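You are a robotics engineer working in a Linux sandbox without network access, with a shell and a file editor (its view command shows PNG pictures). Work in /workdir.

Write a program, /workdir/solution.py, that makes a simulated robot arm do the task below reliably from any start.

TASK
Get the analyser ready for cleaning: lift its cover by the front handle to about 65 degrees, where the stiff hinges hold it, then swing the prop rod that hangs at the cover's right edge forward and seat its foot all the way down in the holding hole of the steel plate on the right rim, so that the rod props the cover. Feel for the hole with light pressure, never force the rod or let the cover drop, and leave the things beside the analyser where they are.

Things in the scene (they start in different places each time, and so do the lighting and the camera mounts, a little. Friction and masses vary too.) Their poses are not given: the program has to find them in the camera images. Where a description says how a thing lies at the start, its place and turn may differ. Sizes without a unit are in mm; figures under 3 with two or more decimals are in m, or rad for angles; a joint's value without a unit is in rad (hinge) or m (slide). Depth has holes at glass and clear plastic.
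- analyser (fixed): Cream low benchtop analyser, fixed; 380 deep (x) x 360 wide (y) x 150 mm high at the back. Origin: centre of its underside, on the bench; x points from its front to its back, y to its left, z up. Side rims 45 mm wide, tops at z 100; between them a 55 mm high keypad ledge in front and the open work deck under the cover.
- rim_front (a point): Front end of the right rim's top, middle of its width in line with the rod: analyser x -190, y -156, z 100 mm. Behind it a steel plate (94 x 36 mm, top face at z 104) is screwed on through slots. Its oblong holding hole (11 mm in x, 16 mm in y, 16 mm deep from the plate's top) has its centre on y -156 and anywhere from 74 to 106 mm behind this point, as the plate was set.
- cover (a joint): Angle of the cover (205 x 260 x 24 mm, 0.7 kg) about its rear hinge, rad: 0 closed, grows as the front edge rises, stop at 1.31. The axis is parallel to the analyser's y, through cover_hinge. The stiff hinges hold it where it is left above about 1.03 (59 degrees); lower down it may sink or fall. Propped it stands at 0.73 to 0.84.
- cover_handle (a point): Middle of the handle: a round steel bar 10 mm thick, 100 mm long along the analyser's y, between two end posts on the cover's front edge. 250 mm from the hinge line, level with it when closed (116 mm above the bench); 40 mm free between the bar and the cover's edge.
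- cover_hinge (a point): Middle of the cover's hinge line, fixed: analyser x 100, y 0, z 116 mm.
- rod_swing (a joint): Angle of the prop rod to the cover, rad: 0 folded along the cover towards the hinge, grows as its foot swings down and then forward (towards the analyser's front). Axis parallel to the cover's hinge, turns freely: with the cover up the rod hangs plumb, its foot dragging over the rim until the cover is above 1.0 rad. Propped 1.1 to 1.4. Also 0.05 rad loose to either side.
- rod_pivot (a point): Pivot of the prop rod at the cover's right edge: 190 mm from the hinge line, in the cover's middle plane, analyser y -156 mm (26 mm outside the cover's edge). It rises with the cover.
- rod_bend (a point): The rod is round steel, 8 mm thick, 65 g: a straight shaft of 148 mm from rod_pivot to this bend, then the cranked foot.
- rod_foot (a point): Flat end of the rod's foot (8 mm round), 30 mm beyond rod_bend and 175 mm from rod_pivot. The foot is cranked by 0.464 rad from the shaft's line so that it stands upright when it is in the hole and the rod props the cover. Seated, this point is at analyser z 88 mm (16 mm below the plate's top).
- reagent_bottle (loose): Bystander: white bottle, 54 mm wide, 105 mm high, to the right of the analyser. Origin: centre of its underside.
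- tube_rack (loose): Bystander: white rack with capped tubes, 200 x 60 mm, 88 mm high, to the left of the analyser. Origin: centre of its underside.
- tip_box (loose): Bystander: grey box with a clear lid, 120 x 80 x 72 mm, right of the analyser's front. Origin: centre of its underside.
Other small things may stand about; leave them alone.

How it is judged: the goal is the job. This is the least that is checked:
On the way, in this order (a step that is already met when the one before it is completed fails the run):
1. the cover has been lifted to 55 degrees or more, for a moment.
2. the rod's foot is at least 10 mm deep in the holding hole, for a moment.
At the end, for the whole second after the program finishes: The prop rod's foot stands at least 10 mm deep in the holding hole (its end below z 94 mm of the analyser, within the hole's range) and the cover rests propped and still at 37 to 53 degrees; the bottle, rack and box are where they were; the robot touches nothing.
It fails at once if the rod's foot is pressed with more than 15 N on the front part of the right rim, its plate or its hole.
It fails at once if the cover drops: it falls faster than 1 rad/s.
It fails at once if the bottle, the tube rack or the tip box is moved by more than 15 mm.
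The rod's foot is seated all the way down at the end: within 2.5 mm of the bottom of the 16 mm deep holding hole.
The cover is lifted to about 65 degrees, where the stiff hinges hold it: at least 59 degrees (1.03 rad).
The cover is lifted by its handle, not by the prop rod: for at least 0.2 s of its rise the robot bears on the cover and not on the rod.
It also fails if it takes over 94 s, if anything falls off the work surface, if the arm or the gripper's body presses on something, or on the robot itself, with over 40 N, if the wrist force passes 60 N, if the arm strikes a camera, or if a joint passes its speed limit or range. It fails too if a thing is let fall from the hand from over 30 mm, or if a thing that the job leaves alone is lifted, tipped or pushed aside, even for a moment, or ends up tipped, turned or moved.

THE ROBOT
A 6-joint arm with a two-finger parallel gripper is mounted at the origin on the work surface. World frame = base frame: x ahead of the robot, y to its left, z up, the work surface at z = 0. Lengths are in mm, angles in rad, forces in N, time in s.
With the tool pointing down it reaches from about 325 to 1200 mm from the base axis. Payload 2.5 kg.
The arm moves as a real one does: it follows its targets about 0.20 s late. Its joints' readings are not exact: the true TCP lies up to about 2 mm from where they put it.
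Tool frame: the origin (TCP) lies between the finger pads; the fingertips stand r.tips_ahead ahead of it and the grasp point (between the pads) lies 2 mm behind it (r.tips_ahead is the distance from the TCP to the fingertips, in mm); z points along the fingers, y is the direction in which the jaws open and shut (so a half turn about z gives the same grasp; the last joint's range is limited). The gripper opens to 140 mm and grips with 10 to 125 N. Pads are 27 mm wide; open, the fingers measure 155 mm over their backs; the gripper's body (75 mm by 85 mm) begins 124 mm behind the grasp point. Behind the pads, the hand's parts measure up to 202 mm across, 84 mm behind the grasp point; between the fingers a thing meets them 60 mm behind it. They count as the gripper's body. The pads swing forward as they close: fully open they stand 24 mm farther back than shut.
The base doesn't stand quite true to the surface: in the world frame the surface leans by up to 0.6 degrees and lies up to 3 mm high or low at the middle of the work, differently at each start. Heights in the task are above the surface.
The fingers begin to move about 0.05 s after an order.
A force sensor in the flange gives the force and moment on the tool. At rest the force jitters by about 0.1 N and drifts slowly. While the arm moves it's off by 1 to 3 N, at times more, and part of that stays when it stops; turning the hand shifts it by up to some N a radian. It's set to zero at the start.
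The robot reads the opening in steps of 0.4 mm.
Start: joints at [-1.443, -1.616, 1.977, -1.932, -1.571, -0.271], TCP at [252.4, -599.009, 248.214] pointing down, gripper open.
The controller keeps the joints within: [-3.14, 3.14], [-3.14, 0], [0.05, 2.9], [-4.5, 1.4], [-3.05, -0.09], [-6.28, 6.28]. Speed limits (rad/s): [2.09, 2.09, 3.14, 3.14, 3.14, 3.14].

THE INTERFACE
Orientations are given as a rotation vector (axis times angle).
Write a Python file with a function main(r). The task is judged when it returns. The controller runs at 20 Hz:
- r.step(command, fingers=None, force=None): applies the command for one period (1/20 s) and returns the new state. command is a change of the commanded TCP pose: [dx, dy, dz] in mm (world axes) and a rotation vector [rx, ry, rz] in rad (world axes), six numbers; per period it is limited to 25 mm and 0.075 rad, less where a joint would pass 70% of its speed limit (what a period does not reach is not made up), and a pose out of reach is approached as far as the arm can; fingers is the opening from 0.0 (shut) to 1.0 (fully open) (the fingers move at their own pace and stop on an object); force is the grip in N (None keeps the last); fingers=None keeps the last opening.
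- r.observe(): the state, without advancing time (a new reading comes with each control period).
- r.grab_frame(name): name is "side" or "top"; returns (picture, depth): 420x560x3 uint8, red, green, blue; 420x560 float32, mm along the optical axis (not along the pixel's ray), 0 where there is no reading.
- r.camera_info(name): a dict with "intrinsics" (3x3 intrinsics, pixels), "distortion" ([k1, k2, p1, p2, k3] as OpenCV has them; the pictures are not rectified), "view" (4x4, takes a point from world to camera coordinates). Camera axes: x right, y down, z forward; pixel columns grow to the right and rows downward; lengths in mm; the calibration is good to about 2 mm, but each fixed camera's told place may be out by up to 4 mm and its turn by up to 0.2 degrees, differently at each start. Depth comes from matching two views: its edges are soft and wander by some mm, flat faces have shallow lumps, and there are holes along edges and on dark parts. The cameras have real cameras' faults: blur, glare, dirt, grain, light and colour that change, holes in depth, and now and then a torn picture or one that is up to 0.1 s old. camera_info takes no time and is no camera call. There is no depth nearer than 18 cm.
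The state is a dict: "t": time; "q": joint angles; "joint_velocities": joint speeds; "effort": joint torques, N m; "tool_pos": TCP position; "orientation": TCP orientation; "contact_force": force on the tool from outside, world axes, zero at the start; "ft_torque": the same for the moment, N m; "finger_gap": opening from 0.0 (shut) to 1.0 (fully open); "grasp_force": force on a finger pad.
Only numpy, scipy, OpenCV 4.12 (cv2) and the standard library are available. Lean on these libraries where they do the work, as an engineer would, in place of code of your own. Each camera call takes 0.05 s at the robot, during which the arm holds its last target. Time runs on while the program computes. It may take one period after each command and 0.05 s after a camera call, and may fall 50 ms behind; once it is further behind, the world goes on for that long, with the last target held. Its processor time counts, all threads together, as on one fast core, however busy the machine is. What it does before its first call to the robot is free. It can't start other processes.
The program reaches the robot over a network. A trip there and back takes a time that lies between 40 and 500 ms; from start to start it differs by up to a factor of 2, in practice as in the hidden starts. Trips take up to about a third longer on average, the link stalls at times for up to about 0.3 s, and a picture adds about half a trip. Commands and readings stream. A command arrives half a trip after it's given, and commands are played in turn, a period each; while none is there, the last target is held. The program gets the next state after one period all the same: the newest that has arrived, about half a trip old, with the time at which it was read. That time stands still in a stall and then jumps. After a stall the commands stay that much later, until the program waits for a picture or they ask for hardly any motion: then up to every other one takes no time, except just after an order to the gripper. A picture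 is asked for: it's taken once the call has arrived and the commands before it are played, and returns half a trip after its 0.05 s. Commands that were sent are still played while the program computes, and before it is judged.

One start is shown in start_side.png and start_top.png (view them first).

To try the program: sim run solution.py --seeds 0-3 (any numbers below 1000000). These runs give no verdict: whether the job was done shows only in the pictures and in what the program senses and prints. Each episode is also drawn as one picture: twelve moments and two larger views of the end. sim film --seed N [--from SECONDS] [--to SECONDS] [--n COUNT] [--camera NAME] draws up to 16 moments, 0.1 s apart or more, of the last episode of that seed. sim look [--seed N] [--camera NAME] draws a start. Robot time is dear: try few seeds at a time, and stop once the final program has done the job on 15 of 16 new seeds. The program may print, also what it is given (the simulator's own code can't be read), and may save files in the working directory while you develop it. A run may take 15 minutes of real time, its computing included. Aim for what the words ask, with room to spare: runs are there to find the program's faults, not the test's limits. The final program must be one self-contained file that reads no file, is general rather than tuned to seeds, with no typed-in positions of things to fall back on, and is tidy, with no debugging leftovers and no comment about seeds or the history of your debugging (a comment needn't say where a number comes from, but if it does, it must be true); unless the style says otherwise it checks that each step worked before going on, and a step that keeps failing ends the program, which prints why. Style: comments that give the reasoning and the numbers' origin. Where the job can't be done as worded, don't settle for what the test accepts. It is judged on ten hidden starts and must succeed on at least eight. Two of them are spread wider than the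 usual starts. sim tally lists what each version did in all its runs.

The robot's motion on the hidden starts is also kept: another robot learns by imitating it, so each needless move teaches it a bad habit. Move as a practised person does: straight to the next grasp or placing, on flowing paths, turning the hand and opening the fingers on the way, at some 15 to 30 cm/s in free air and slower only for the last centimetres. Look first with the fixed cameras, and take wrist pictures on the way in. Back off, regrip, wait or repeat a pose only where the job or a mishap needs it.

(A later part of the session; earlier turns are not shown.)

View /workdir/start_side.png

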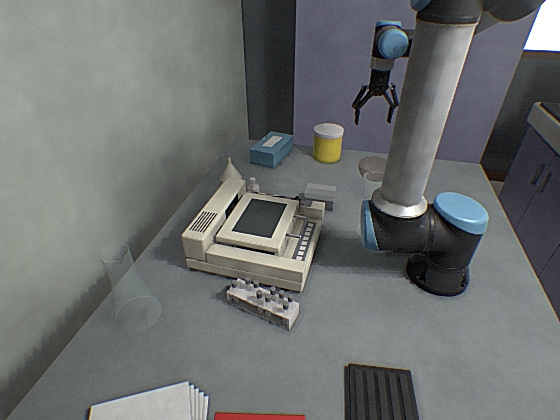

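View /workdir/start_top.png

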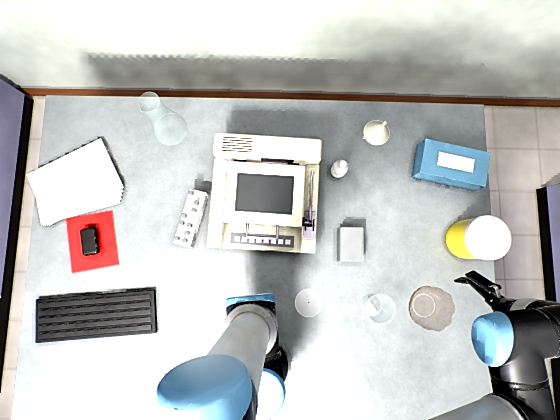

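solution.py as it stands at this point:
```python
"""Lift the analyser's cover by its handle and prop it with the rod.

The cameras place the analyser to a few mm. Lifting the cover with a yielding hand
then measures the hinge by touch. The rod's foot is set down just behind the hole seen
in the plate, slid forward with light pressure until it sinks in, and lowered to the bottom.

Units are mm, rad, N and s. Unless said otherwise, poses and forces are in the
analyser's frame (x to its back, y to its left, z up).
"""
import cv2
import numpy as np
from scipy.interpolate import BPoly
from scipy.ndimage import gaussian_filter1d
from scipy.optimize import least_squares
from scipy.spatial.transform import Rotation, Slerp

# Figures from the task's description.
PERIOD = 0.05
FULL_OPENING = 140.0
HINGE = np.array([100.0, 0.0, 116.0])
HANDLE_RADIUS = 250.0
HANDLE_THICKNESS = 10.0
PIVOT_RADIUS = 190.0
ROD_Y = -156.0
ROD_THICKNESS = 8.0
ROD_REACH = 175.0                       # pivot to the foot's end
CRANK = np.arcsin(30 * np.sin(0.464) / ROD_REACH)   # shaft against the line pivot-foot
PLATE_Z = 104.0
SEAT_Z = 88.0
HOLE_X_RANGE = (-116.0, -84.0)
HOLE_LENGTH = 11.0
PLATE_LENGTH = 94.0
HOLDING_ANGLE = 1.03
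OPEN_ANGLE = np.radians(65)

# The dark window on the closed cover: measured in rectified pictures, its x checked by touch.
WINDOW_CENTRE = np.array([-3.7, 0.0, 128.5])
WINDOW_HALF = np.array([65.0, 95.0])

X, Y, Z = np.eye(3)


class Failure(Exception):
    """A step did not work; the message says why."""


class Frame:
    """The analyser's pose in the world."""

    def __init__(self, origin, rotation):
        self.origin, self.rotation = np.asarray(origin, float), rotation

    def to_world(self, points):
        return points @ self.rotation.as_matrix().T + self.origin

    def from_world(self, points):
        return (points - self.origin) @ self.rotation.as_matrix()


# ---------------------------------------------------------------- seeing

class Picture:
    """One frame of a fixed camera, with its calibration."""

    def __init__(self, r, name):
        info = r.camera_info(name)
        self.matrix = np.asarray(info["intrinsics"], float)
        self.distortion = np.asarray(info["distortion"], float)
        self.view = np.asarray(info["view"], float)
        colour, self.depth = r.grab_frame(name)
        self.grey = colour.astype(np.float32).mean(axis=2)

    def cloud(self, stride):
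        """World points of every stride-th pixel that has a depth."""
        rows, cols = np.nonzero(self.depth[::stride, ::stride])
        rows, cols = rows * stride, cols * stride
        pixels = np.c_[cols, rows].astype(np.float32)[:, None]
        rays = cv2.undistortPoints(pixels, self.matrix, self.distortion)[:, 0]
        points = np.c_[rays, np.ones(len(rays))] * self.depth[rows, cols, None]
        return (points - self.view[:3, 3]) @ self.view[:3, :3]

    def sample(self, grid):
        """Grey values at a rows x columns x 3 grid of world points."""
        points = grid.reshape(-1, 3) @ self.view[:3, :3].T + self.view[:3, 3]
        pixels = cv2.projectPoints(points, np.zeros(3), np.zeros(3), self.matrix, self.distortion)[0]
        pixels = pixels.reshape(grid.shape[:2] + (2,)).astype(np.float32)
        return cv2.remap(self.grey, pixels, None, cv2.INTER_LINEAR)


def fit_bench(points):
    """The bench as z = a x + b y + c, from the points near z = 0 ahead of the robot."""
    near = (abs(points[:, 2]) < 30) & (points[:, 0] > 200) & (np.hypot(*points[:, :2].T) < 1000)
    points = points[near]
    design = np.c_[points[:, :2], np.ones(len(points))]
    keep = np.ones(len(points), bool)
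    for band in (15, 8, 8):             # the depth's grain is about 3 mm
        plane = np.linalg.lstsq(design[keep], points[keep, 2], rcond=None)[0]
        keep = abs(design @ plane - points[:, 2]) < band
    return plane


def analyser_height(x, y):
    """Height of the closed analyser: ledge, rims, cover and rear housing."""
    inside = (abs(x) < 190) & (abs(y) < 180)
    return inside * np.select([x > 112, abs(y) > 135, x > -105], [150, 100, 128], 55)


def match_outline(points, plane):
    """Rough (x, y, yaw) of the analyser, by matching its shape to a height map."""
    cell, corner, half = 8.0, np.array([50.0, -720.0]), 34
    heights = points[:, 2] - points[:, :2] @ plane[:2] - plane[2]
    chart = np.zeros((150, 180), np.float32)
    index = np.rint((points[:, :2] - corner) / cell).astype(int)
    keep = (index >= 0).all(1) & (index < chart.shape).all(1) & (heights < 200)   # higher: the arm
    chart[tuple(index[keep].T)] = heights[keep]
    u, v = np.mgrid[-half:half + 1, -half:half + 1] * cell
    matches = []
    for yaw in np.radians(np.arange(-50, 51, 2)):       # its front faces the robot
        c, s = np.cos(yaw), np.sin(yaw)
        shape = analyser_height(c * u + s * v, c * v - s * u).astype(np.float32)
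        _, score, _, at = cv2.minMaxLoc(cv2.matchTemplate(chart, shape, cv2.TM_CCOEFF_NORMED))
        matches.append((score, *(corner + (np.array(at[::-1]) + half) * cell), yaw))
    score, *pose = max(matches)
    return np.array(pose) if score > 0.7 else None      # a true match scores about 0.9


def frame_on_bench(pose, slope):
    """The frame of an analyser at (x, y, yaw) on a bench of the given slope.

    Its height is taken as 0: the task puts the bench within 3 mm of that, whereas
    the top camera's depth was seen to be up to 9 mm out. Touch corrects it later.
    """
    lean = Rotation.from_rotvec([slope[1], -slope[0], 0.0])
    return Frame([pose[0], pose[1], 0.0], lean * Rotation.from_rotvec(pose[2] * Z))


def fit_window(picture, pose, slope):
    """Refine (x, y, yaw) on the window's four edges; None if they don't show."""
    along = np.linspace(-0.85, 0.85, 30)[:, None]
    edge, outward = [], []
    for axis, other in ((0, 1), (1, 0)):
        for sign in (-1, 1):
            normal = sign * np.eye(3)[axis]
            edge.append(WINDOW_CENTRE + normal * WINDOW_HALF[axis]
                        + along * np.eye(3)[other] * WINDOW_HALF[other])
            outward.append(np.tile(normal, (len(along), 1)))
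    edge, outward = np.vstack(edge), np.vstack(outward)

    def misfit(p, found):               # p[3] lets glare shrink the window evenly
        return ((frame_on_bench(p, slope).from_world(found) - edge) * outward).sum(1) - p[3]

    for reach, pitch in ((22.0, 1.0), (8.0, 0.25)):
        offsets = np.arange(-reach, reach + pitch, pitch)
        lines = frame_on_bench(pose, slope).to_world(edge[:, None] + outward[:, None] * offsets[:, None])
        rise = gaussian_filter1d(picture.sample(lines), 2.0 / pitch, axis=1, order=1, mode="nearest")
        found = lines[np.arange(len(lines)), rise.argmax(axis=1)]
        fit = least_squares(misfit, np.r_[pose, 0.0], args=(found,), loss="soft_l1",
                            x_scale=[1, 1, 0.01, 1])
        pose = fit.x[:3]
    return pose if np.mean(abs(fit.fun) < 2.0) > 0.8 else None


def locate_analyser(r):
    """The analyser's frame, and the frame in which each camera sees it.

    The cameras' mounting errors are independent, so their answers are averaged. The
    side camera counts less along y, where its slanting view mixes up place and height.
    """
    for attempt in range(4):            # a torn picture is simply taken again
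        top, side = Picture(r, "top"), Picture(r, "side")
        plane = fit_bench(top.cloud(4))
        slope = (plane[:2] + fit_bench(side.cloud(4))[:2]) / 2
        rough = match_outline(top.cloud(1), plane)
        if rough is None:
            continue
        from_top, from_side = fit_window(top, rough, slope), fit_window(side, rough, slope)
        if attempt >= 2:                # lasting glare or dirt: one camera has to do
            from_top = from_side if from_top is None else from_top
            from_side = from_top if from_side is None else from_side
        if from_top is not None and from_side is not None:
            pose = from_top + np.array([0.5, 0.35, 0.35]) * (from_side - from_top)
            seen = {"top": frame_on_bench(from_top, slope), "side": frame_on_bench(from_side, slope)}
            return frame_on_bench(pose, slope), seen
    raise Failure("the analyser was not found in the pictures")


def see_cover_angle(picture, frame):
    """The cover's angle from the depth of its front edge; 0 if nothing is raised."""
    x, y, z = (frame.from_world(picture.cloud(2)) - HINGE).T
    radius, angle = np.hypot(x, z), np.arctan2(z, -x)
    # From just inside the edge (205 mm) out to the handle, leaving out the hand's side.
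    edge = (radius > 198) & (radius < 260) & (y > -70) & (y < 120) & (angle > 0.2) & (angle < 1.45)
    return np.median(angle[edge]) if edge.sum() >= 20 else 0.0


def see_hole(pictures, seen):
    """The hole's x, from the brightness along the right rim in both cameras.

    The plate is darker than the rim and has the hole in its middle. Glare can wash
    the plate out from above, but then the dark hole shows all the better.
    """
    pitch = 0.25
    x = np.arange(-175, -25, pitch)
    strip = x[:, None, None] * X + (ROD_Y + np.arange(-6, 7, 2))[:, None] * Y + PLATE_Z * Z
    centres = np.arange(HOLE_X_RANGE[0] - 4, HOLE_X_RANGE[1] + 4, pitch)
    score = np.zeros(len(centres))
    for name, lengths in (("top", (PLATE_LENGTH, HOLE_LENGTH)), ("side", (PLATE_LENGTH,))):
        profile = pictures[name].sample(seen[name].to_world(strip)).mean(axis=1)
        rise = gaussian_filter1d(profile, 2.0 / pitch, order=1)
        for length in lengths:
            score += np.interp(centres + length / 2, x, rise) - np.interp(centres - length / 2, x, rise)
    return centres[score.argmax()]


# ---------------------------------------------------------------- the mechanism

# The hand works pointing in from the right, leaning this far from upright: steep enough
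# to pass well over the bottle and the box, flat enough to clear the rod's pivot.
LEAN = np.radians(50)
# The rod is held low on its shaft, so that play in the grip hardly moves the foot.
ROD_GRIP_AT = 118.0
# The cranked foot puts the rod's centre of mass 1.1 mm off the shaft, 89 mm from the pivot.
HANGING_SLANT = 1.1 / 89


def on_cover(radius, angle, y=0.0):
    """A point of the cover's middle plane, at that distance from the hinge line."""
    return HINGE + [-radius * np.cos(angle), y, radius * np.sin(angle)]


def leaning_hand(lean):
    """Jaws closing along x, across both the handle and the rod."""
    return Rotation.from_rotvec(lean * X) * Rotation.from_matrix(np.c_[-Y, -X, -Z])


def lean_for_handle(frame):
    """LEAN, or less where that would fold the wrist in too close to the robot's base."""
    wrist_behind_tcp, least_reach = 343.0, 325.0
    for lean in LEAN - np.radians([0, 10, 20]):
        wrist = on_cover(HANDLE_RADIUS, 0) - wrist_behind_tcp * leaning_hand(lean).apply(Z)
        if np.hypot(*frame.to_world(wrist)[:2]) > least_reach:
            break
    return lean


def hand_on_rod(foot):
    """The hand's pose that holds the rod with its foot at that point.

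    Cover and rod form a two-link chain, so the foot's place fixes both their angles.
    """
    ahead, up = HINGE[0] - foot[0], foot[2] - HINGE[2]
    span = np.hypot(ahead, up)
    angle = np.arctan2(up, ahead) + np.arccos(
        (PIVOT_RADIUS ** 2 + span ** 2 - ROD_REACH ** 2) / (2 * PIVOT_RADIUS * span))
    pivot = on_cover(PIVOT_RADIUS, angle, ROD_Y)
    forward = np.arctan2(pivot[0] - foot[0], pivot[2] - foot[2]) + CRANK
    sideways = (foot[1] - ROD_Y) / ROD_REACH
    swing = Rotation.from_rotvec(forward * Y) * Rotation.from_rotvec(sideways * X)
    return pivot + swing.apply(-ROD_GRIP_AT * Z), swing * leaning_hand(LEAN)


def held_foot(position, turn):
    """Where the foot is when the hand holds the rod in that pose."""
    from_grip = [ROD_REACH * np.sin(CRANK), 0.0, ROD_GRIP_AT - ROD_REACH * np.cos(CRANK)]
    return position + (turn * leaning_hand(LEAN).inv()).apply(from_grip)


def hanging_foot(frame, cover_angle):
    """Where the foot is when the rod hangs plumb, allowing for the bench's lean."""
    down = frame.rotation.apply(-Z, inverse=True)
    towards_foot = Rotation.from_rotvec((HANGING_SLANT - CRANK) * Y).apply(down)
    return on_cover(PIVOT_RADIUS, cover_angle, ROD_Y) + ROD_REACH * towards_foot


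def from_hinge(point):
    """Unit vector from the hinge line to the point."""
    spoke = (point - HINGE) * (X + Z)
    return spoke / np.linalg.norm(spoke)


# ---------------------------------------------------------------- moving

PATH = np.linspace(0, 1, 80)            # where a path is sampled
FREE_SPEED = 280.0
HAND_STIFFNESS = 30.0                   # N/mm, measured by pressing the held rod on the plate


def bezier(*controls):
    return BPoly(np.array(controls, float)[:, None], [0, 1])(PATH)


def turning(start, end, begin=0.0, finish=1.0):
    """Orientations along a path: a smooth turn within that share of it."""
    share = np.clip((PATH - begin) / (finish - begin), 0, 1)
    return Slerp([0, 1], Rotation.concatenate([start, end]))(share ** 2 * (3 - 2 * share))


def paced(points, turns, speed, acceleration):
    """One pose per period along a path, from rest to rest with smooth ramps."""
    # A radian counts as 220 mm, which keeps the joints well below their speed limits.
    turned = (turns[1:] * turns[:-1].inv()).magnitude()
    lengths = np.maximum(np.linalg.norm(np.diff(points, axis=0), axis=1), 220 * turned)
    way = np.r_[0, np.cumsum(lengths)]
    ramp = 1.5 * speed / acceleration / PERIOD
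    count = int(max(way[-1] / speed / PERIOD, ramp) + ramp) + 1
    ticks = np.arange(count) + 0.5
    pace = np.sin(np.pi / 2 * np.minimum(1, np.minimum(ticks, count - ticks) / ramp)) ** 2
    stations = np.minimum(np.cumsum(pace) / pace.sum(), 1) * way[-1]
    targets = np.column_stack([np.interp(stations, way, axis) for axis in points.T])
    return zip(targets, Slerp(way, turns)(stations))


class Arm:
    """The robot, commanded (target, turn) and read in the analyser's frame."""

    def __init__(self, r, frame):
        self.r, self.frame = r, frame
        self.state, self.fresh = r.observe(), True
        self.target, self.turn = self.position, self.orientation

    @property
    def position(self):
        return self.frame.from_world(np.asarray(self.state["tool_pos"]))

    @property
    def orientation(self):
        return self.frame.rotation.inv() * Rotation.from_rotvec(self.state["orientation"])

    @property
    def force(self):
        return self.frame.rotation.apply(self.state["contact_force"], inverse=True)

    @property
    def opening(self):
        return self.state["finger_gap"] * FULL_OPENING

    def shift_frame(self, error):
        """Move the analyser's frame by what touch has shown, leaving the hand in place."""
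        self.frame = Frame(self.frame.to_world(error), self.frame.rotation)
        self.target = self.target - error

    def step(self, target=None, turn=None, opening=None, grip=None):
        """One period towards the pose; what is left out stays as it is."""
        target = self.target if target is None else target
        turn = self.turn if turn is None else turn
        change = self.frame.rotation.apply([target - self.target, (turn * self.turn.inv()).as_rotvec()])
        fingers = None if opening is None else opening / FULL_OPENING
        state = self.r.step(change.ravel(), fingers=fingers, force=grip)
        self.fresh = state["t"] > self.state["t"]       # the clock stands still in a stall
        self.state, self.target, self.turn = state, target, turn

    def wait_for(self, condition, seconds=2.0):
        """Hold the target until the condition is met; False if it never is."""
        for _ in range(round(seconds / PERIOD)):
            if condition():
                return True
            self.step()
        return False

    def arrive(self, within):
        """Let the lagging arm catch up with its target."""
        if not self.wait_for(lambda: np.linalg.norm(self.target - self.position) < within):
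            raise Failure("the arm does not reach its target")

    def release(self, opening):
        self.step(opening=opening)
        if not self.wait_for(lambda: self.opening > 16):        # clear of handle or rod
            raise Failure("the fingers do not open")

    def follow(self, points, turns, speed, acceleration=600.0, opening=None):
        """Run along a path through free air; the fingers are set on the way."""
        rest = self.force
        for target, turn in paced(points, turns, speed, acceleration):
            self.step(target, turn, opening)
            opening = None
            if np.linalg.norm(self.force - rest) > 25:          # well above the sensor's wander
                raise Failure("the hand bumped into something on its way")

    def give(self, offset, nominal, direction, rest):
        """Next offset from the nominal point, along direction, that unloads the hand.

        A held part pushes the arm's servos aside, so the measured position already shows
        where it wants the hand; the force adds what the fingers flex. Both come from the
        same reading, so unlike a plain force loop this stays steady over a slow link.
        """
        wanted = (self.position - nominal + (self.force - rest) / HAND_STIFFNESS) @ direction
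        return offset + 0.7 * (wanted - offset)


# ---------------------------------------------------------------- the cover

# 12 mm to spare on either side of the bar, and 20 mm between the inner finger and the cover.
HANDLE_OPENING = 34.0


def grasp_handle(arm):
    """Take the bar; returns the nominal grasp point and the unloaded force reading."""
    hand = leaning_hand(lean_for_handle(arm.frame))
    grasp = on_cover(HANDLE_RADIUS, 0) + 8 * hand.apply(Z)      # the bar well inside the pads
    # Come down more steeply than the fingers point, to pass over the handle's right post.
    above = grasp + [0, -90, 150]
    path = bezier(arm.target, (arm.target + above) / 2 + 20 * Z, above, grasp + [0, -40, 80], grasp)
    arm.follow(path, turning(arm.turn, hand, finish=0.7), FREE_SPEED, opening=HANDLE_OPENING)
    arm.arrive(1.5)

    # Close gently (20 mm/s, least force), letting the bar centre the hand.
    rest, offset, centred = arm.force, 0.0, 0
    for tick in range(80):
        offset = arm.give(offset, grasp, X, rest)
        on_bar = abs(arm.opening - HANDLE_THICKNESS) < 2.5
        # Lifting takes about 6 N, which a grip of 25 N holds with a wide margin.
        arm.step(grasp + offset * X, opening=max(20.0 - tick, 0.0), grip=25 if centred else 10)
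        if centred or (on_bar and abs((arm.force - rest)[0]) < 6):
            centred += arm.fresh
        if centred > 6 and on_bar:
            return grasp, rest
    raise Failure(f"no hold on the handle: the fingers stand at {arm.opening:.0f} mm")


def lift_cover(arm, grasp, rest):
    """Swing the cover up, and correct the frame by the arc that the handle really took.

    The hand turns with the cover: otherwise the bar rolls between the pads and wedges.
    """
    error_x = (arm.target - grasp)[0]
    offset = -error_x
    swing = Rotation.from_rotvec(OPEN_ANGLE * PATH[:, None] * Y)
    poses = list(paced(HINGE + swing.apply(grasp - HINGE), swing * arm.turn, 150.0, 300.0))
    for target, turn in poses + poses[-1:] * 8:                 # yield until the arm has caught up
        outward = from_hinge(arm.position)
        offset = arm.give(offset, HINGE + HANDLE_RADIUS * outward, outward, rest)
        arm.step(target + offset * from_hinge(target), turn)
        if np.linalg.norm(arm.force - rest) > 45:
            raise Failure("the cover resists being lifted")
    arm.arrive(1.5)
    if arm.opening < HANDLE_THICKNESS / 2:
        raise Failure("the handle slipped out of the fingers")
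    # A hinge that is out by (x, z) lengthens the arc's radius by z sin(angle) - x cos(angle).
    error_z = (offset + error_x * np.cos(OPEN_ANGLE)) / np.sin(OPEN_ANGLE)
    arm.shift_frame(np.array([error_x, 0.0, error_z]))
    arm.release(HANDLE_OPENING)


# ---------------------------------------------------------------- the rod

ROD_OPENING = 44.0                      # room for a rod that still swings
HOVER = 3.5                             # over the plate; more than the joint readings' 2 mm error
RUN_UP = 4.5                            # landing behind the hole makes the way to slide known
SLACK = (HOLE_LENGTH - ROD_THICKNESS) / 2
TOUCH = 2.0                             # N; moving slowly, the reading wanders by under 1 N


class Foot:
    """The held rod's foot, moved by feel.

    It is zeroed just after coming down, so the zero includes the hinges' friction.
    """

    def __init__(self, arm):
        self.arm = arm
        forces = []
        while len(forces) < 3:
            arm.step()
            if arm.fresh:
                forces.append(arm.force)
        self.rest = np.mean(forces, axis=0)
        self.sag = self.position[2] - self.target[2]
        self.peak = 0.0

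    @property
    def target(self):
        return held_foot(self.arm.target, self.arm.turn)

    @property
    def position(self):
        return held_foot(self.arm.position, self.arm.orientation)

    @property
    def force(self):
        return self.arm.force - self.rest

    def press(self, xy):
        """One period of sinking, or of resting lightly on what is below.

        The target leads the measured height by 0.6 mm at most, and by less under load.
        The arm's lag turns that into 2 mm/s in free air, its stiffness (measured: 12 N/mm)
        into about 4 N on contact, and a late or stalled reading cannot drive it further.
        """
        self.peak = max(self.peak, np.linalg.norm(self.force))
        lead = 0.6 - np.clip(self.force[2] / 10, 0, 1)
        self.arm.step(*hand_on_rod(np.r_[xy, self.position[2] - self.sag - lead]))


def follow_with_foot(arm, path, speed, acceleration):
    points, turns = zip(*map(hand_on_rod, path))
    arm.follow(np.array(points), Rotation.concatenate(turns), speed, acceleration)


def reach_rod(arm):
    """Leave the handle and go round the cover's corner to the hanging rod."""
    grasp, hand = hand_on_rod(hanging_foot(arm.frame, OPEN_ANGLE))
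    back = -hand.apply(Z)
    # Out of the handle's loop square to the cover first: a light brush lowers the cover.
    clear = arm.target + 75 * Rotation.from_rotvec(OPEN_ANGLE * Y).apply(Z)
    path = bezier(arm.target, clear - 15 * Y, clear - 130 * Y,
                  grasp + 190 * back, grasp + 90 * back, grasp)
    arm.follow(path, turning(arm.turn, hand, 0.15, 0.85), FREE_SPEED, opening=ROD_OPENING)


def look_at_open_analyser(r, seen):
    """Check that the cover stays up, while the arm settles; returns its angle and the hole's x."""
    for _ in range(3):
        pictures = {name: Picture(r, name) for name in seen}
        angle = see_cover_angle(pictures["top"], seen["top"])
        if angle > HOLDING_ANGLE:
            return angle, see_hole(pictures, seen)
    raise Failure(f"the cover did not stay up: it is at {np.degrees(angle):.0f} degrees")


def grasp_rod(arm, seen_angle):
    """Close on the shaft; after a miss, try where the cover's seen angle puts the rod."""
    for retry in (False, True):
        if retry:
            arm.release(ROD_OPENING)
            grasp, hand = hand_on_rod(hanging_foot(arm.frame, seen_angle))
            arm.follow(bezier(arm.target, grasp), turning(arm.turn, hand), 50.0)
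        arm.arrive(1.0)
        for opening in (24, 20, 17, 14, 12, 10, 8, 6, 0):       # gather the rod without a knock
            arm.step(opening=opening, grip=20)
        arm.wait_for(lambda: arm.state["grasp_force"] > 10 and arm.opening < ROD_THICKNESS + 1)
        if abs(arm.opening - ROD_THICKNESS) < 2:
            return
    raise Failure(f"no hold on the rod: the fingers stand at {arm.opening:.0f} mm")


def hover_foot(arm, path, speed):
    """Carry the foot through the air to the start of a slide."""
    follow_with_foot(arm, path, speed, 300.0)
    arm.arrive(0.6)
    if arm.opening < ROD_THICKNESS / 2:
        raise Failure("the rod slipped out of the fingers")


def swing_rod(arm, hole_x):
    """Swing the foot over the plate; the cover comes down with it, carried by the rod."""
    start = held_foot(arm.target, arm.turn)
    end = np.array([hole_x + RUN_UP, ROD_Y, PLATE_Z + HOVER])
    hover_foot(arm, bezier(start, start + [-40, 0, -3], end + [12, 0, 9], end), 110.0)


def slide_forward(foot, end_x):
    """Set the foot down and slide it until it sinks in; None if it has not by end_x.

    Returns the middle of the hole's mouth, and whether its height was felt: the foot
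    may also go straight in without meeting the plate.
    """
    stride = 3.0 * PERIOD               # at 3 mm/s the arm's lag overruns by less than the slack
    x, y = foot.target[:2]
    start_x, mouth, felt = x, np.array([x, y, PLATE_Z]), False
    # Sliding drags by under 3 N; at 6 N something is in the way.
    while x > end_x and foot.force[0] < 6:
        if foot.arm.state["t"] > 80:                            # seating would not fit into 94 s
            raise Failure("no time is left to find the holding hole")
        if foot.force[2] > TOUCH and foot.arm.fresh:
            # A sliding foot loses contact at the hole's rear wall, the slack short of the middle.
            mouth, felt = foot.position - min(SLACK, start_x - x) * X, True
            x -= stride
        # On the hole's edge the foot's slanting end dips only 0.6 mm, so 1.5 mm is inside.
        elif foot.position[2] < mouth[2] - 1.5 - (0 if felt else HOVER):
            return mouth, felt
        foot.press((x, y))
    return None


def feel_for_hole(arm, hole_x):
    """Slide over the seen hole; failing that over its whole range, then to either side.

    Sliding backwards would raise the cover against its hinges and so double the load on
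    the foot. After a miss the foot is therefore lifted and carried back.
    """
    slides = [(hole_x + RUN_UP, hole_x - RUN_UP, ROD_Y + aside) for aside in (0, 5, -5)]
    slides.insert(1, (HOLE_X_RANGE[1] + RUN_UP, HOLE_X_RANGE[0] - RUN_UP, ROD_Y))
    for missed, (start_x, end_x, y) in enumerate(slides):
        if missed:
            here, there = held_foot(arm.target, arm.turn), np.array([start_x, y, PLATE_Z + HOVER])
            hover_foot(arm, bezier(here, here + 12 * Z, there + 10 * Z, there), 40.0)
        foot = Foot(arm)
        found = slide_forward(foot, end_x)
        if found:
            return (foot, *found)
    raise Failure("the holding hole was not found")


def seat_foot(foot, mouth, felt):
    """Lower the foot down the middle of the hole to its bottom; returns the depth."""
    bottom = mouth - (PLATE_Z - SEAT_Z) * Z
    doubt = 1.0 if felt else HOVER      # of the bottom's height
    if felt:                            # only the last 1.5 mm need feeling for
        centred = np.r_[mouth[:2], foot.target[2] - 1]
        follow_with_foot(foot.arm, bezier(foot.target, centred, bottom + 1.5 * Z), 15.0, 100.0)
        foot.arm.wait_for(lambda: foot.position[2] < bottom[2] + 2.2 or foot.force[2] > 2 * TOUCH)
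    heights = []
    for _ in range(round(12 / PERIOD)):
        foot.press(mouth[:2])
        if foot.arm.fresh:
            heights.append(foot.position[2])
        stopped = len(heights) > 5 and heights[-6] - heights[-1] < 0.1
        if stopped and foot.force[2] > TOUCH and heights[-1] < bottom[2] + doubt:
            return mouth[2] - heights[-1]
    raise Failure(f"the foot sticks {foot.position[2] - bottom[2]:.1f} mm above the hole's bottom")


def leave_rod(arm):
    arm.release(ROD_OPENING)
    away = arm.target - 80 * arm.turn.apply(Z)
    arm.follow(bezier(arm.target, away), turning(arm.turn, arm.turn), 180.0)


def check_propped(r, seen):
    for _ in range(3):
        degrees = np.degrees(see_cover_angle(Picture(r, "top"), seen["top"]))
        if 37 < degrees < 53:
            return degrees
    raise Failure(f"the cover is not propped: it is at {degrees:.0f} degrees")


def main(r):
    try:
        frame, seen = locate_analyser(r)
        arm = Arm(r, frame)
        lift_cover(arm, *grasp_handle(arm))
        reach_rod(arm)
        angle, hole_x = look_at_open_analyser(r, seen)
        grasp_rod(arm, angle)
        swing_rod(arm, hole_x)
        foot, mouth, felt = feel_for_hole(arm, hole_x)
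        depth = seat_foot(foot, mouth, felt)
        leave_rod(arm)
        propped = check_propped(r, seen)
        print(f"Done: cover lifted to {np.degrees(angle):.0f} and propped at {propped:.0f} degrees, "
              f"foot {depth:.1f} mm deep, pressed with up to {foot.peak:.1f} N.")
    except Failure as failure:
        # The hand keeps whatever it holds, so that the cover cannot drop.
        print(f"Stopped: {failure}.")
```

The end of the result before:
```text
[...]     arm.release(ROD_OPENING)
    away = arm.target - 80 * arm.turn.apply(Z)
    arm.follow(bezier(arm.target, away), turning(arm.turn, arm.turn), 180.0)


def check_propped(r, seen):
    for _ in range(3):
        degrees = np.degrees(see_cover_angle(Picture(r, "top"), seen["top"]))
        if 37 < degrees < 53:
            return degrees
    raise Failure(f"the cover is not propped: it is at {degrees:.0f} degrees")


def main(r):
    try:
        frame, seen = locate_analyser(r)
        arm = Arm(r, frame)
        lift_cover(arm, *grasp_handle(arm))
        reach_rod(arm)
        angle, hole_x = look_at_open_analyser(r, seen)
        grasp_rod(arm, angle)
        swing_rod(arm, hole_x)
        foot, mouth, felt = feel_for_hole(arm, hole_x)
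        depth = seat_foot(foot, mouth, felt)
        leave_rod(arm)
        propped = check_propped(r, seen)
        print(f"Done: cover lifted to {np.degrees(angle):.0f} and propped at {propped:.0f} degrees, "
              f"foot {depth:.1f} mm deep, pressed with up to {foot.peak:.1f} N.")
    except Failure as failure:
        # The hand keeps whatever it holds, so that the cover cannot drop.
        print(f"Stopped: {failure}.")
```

```bash
cd /workdir; python3 - <<'E'
s=open('solution.py').read()
a=s.index("        if foot.force[2] > TOUCH and foot.arm.fresh:");b=s.index("        foot.press((x, y))")
s=s[:a]+'''        at = foot.position
        # On the hole's edge the foot's slanting end dips only 0.6 mm, so 1.5 mm is inside.
        if at[2] < mouth[2] - 1.5 - (0 if felt else HOVER):
            return mouth, felt
        if foot.force[2] > TOUCH and foot.arm.fresh:
            # The highest contact is the plate; a lower one may be the hole's wall.
            height = max(at[2], mouth[2]) if felt else at[2]
            # A sliding foot loses contact at the hole's rear wall, the slack short of the middle.
            mouth, felt = np.array([at[0] - min(SLACK, start_x - x), y, height]), True
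            x -= stride
'''+s[b:]
s=s.replace("    wrist_behind_tcp, least_reach = 343.0, 325.0\n","    wrist_behind_tcp = 343.0            # from the start pose, which fits a UR10e's link lengths\n    least_reach = 325.0                 # as the task gives it\n")
open('solution.py','w').write(s)
E
sim run solution.py --seeds 100-107
```

```text
seed 100: ran (22.74 s, 0.07 s of it while the program computed)
  peaks (forces smoothed over 0.04 s; joint_speed as a share of its limit): {'wrist_N': 18.7, 'joint_speed': 0.3}
  printed:
    Done: cover lifted to 65 and propped at 48 degrees, foot 15.9 mm deep, pressed with up to 7.0 N.
seed 101: ran (22.08 s, 0.06 s of it while the program computed)
  peaks (forces smoothed over 0.04 s; joint_speed as a share of its limit): {'wrist_N': 10.79, 'joint_speed': 0.31}
  printed:
    Done: cover lifted to 65 and propped at 44 degrees, foot 16.2 mm deep, pressed with up to 6.3 N.
seed 102: ran (22.41 s, 0.07 s of it while the program computed)
  peaks (forces smoothed over 0.04 s; joint_speed as a share of its limit): {'wrist_N': 10.96, 'joint_speed': 0.3}
  printed:
    Done: cover lifted to 65 and propped at 47 degrees, foot 15.9 mm deep, pressed with up to 6.0 N.
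seed 103: ran (22.24 s, 0.07 s of it while the program computed)
  peaks (forces smoothed over 0.04 s; joint_speed as a share of its limit): {'wrist_N': 20.03, 'joint_speed': 0.33}
  printed:
    Done: cover lifted to 65 and propped at 44 degrees, foot 16.2 mm deep, pressed with up to 5.7 N.
seed 104: ran (22.88 s)
  peaks (forces smoothed over 0.04 s; joint_speed as a share of its limit): {'wrist_N': 21.54, 'joint_speed': 0.29}
  printed:
    Done: cover lifted to 64 and propped at 45 degrees, foot 16.3 mm deep, pressed with up to 7.1 N.
seed 105: ran (24.52 s, 0.05 s of it while the program computed)
  peaks (forces smoothed over 0.04 s; joint_speed as a share of its limit): {'wrist_N': 17.48, 'joint_speed': 0.29}
  printed:
    Done: cover lifted to 67 and propped at 46 degrees, foot 16.2 mm deep, pressed with up to 7.6 N.
seed 106: ran (22.22 s, 0.06 s of it while the program computed)
  peaks (forces smoothed over 0.04 s; joint_speed as a share of its limit): {'wrist_N': 10.94, 'joint_speed': 0.31}
  printed:
    Done: cover lifted to 66 and propped at 48 degrees, foot 16.0 mm deep, pressed with up to 5.5 N.
seed 107: ran (22.54 s, 0.05 s of it while the program computed)
  peaks (forces smoothed over 0.04 s; joint_speed as a share of its limit): {'wrist_N': 13.23, 'joint_speed': 0.32}
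  printed:
    Done: cover lifted to 65 and propped at 45 degrees, foot 16.1 mm deep, pressed with up to 6.2 N.
seed 100 drawn, picture: /workdir/pics/film_30_100.png
seed 101 drawn, picture: /workdir/pics/film_30_101.png
seed 102 drawn, picture: /workdir/pics/film_30_102.png
seed 103 drawn, picture: /workdir/pics/film_30_103.png
seed 104 drawn, picture: /workdir/pics/film_30_104.png
seed 105 drawn, picture: /workdir/pics/film_30_105.png
seed 106 drawn, picture: /workdir/pics/film_30_106.png
seed 107 drawn, picture: /workdir/pics/film_30_107.png
8 run
```

```bash
cd /workdir; sim run solution.py --seeds 108-115 | grep -v drawn; sim tally; python3 - <<'E'
import cv2,glob,numpy as np
A=[];B=[]
for s in range(100,116):
    im=cv2.imread(sorted(glob.glob(f'pics/film_*_{s}.png'))[-1])
    c=cv2.resize(im[675+110:675+340,600+170:600+420],None,fx=1.8,fy=1.8,interpolation=cv2.INTER_CUBIC);cv2.putText(c,str(s),(5,20),0,.6,(0,255,255));A.append(c)
    d=cv2.resize(cv2.convertScaleAbs(cv2.absdiff(im[:225,:300],im[450:675,900:]),alpha=4),None,fx=1.5,fy=1.5);B.append(d)
for n,L in(('t',A),('s',B)): cv2.imwrite(f'pics/{n}.png',np.vstack([np.hstack(L[i:i+4]) for i in range(0,16,4)]))
E
```

View /workdir/pics/t.png

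View /workdir/pics/s.png

```text
seed 108: ran (23.61 s, 0.05 s of it while the program computed)
  peaks (forces smoothed over 0.04 s; joint_speed as a share of its limit): {'wrist_N': 15.57, 'joint_speed': 0.29}
  printed:
    Done: cover lifted to 67 and propped at 47 degrees, foot 16.3 mm deep, pressed with up to 7.3 N.
seed 109: ran (22.25 s, 0.05 s of it while the program computed)
  peaks (forces smoothed over 0.04 s; joint_speed as a share of its limit): {'wrist_N': 21.69, 'joint_speed': 0.3}
  printed:
    Done: cover lifted to 66 and propped at 48 degrees, foot 15.9 mm deep, pressed with up to 6.8 N.
seed 110: ran (24.21 s, 0.07 s of it while the program computed)
  peaks (forces smoothed over 0.04 s; joint_speed as a share of its limit): {'wrist_N': 14.03, 'joint_speed': 0.29}
  printed:
    Done: cover lifted to 67 and propped at 46 degrees, foot 16.2 mm deep, pressed with up to 6.8 N.
seed 111: ran (23.35 s, 0.06 s of it while the program computed)
  peaks (forces smoothed over 0.04 s; joint_speed as a share of its limit): {'wrist_N': 21.92, 'joint_speed': 0.33}
  printed:
    Done: cover lifted to 67 and propped at 47 degrees, foot 16.2 mm deep, pressed with up to 6.3 N.
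seed 112: ran (22.66 s)
  peaks (forces smoothed over 0.04 s; joint_speed as a share of its limit): {'wrist_N': 22.09, 'joint_speed': 0.29}
  printed:
    Done: cover lifted to 64 and propped at 43 degrees, foot 16.3 mm deep, pressed with up to 6.8 N.
seed 113: ran (23.72 s)
  peaks (forces smoothed over 0.04 s; joint_speed as a share of its limit): {'wrist_N': 24.87, 'joint_speed': 0.31}
  printed:
    Done: cover lifted to 67 and propped at 49 degrees, foot 16.0 mm deep, pressed with up to 6.4 N.
seed 114: ran (22.52 s)
  peaks (forces smoothed over 0.04 s; joint_speed as a share of its limit): {'wrist_N': 20.62, 'joint_speed': 0.32}
  printed:
    Done: cover lifted to 65 and propped at 48 degrees, foot 16.0 mm deep, pressed with up to 5.9 N.
seed 115: ran (23.12 s)
  peaks (forces smoothed over 0.04 s; joint_speed as a share of its limit): {'wrist_N': 11.06, 'joint_speed': 0.33}
  printed:
    Done: cover lifted to 66 and propped at 47 degrees, foot 16.1 mm deep, pressed with up to 6.4 N.
8 run
version 1, cap.py: 6 runs, on seeds 0-5; peak wrist force 0 N, highest fall 0 mm, largest shift of a thing to be left alone 0 mm
version 2, dev.py: 1 runs, on seeds 0; peak wrist force 60 N, highest fall 0 mm, largest shift of a thing to be left alone 0 mm
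version 3, dev.py: 1 runs, on seeds 0; peak wrist force 20 N, highest fall 0 mm, largest shift of a thing to be left alone 0 mm
version 4, dev.py: 2 runs, on seeds 0-1; peak wrist force 21 N, highest fall 0 mm, largest shift of a thing to be left alone 0 mm
version 5, dev.py: 6 runs, on seeds 2-7; peak wrist force 25 N, highest fall 0 mm, largest shift of a thing to be left alone 0 mm
version 6, dev.py: 1 runs, on seeds 8; peak wrist force 19 N, highest fall 0 mm, largest shift of a thing to be left alone 0 mm
version 7, dev.py: 1 runs, on seeds 9; peak wrist force 21 N, highest fall 0 mm, largest shift of a thing to be left alone 0 mm
version 8, dev.py: 1 runs, on seeds 10; peak wrist force 21 N, highest fall 0 mm, largest shift of a thing to be left alone 0 mm
version 9, dev.py: 1 runs, on seeds 8; peak wrist force 19 N, highest fall 0 mm, largest shift of a thing to be left alone 0 mm
version 10, dev.py: 1 runs, on seeds 9; peak wrist force 21 N, highest fall 0 mm, largest shift of a thing to be left alone 0 mm
version 11, dev.py: 1 runs, on seeds 10; peak wrist force 21 N, highest fall 0 mm, largest shift of a thing to be left alone 0 mm
version 12, solution.py as it stands: 16 runs, on seeds 100-115; peak wrist force 25 N, highest fall 0 mm, largest shift of a thing to be left alone 1 mm
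```

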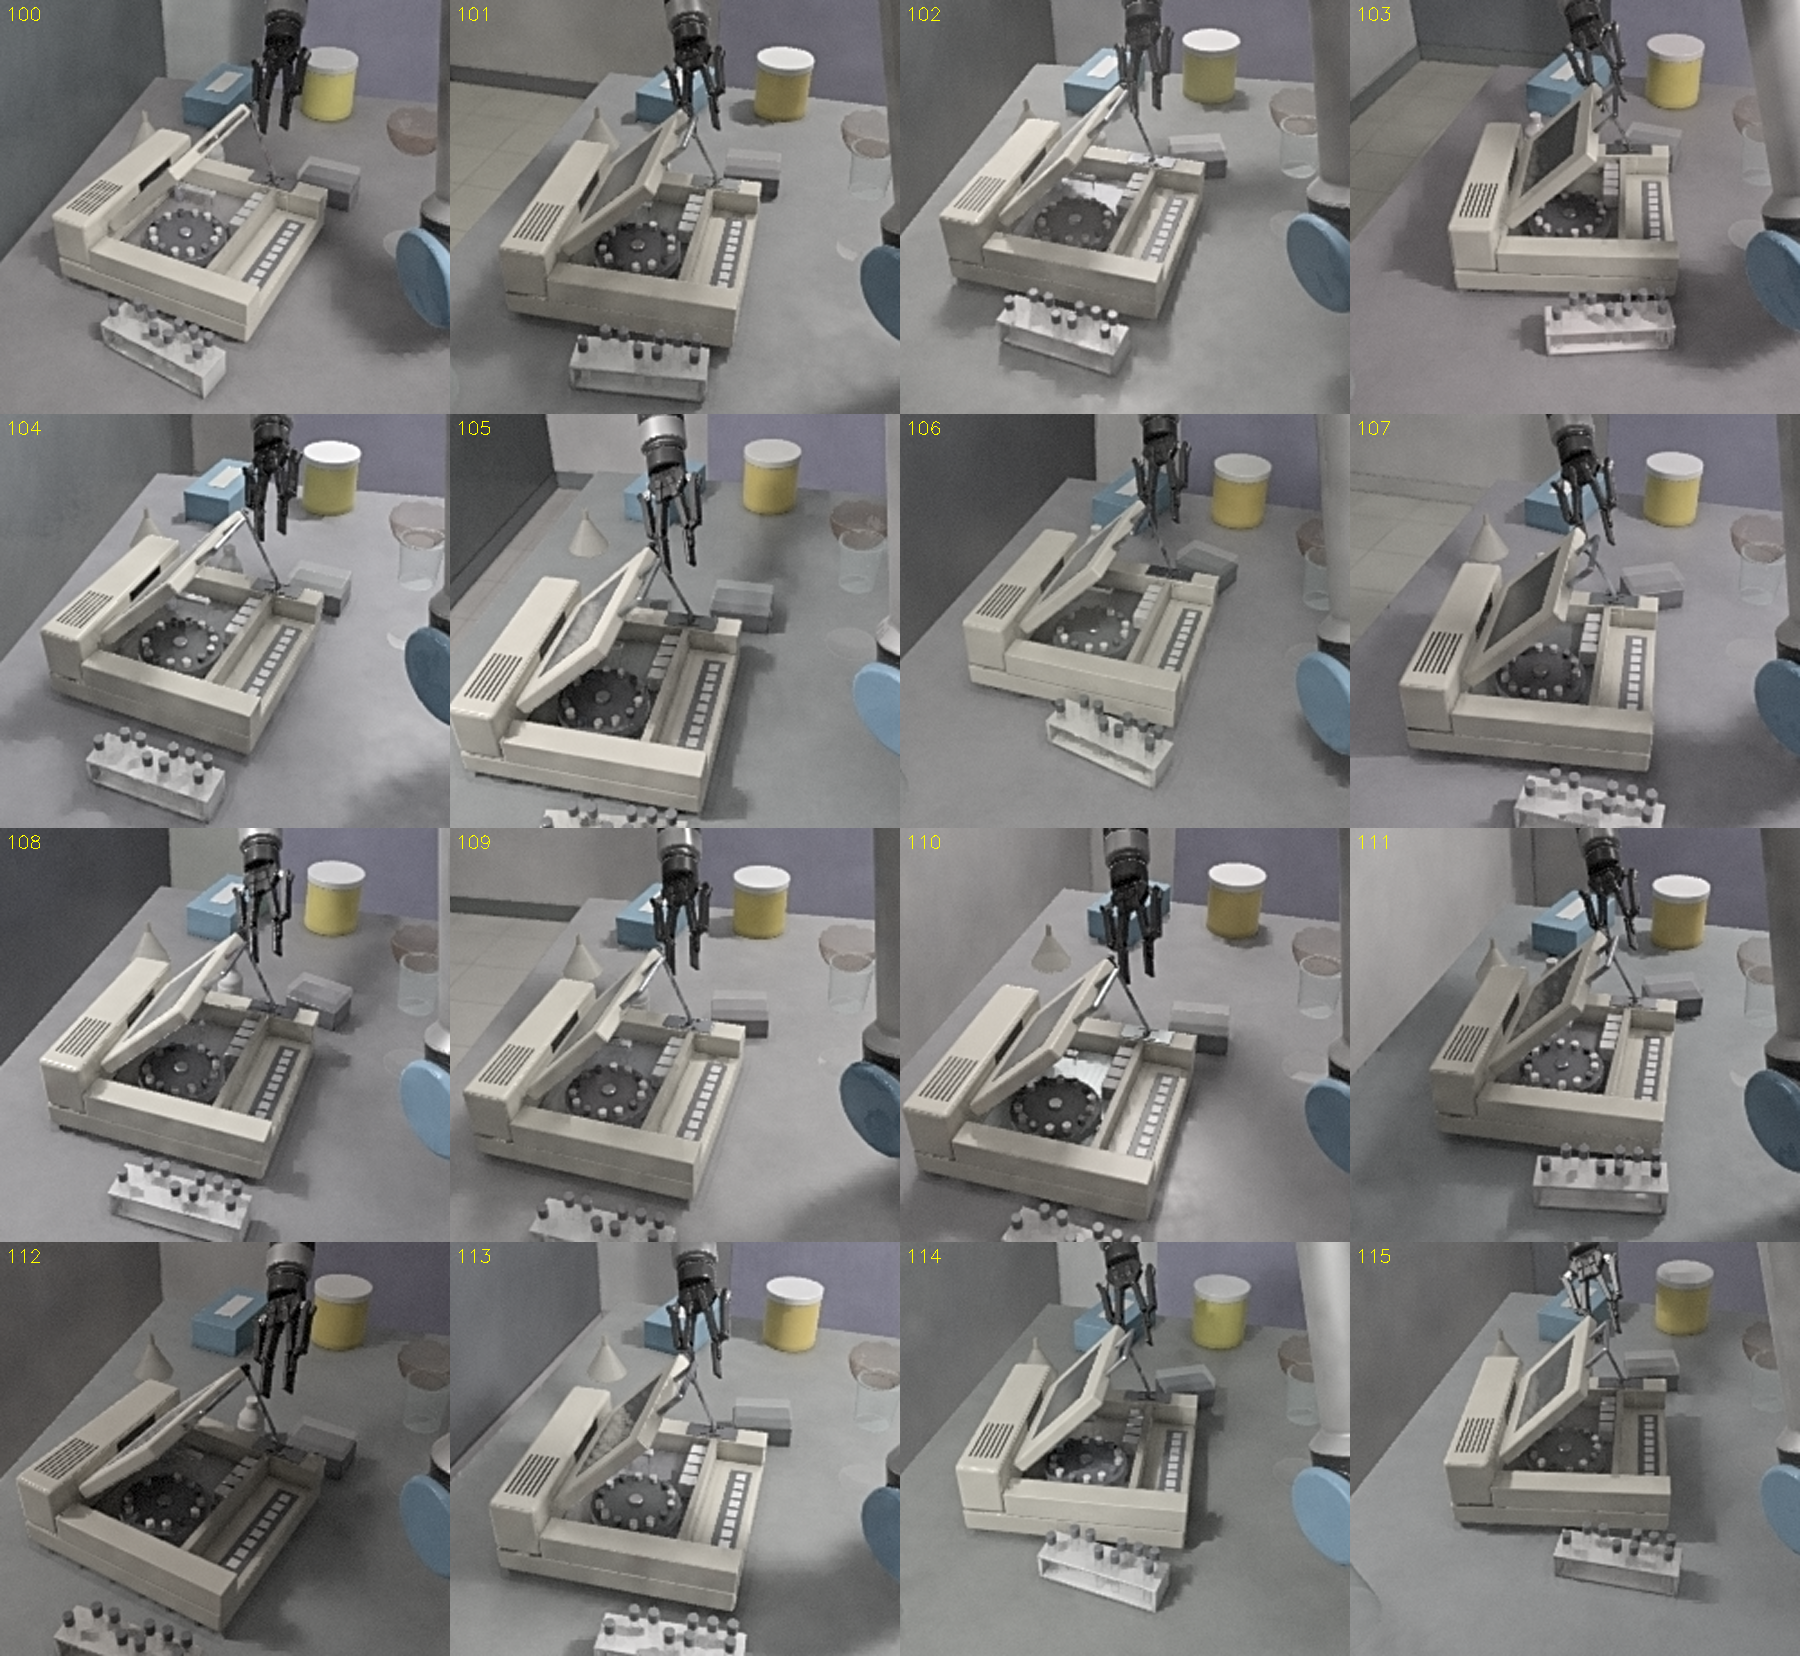

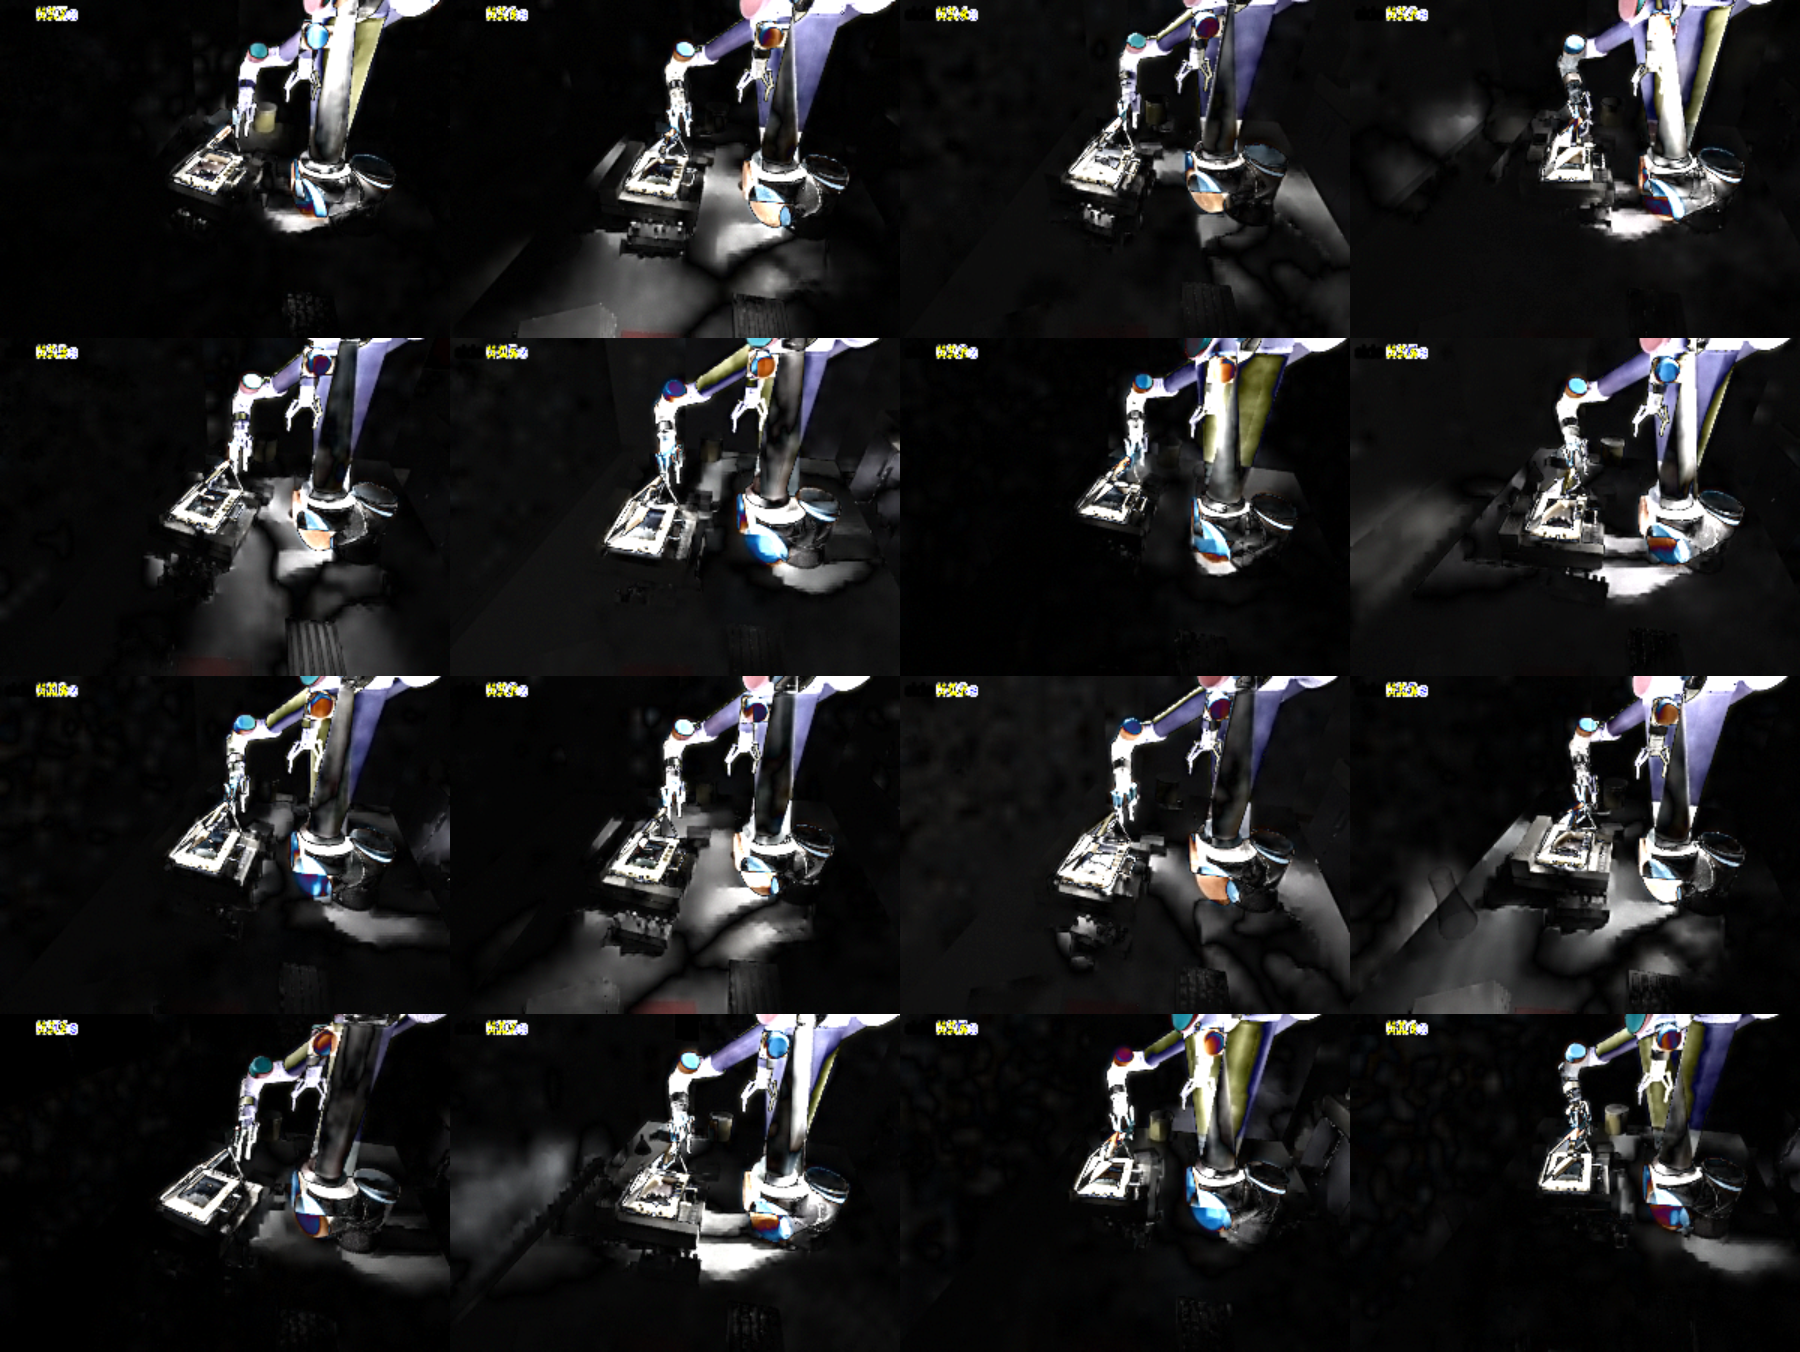

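```bash
cd /workdir; cat > t2.py <<'E'
exec(open('t.py').read().split('for x in')[0])
box=lambda a,b,c:[[i*a,j*b,c] for i in(-1,0,1) for j in(-1,0,1)]
H=np.array(box(14,32,17)+box(20,50,-30)+box(20,101,-86)+box(38,43,-126)+box(50,50,-226)+box(60,60,-400),float)
for x,y,a in[(600,0,0)]+[(x,y,a) for x in(510,680) for y in(-230,230) for a in(-.4,.4)]:
    r=F();arm=Arm(r,frame_on_bench([x,y,a],[0,0]));lo=[];st=arm.step
    def step(*k,**kw):
        st(*k,**kw);p=arm.target+arm.turn.apply(H);o=(abs(p[:,0])>190)|(abs(p[:,1])>180);lo.append(p[o,2].min() if o.any() else 999)
    arm.step=step;lift_cover(arm,*grasp_handle(arm));reach_rod(arm);n=len(lo);swing_rod(arm,-116)
    follow_with_foot(arm,bezier(held_foot(arm.target,arm.turn),[-116,-156,88]),15,100);leave_rod(arm)
    print(x,y,a,'lowest hand point outside the analyser: %.0f / %.0f mm'%(min(lo[:n]),min(lo[n:])))
E
python3 t2.py; grep -nE "seed|open\(|pickle" solution.py; wc -l solution.py
```

```text
600 0 0 lowest hand point outside the analyser: 115 / 122 mm
510 -230 -0.4 lowest hand point outside the analyser: 115 / 122 mm
510 -230 0.4 lowest hand point outside the analyser: 115 / 122 mm
510 230 -0.4 lowest hand point outside the analyser: 125 / 122 mm
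510 230 0.4 lowest hand point outside the analyser: 115 / 122 mm
680 -230 -0.4 lowest hand point outside the analyser: 115 / 122 mm
680 -230 0.4 lowest hand point outside the analyser: 115 / 122 mm
680 230 -0.4 lowest hand point outside the analyser: 115 / 122 mm
680 230 0.4 lowest hand point outside the analyser: 115 / 122 mm
648 solution.py
```

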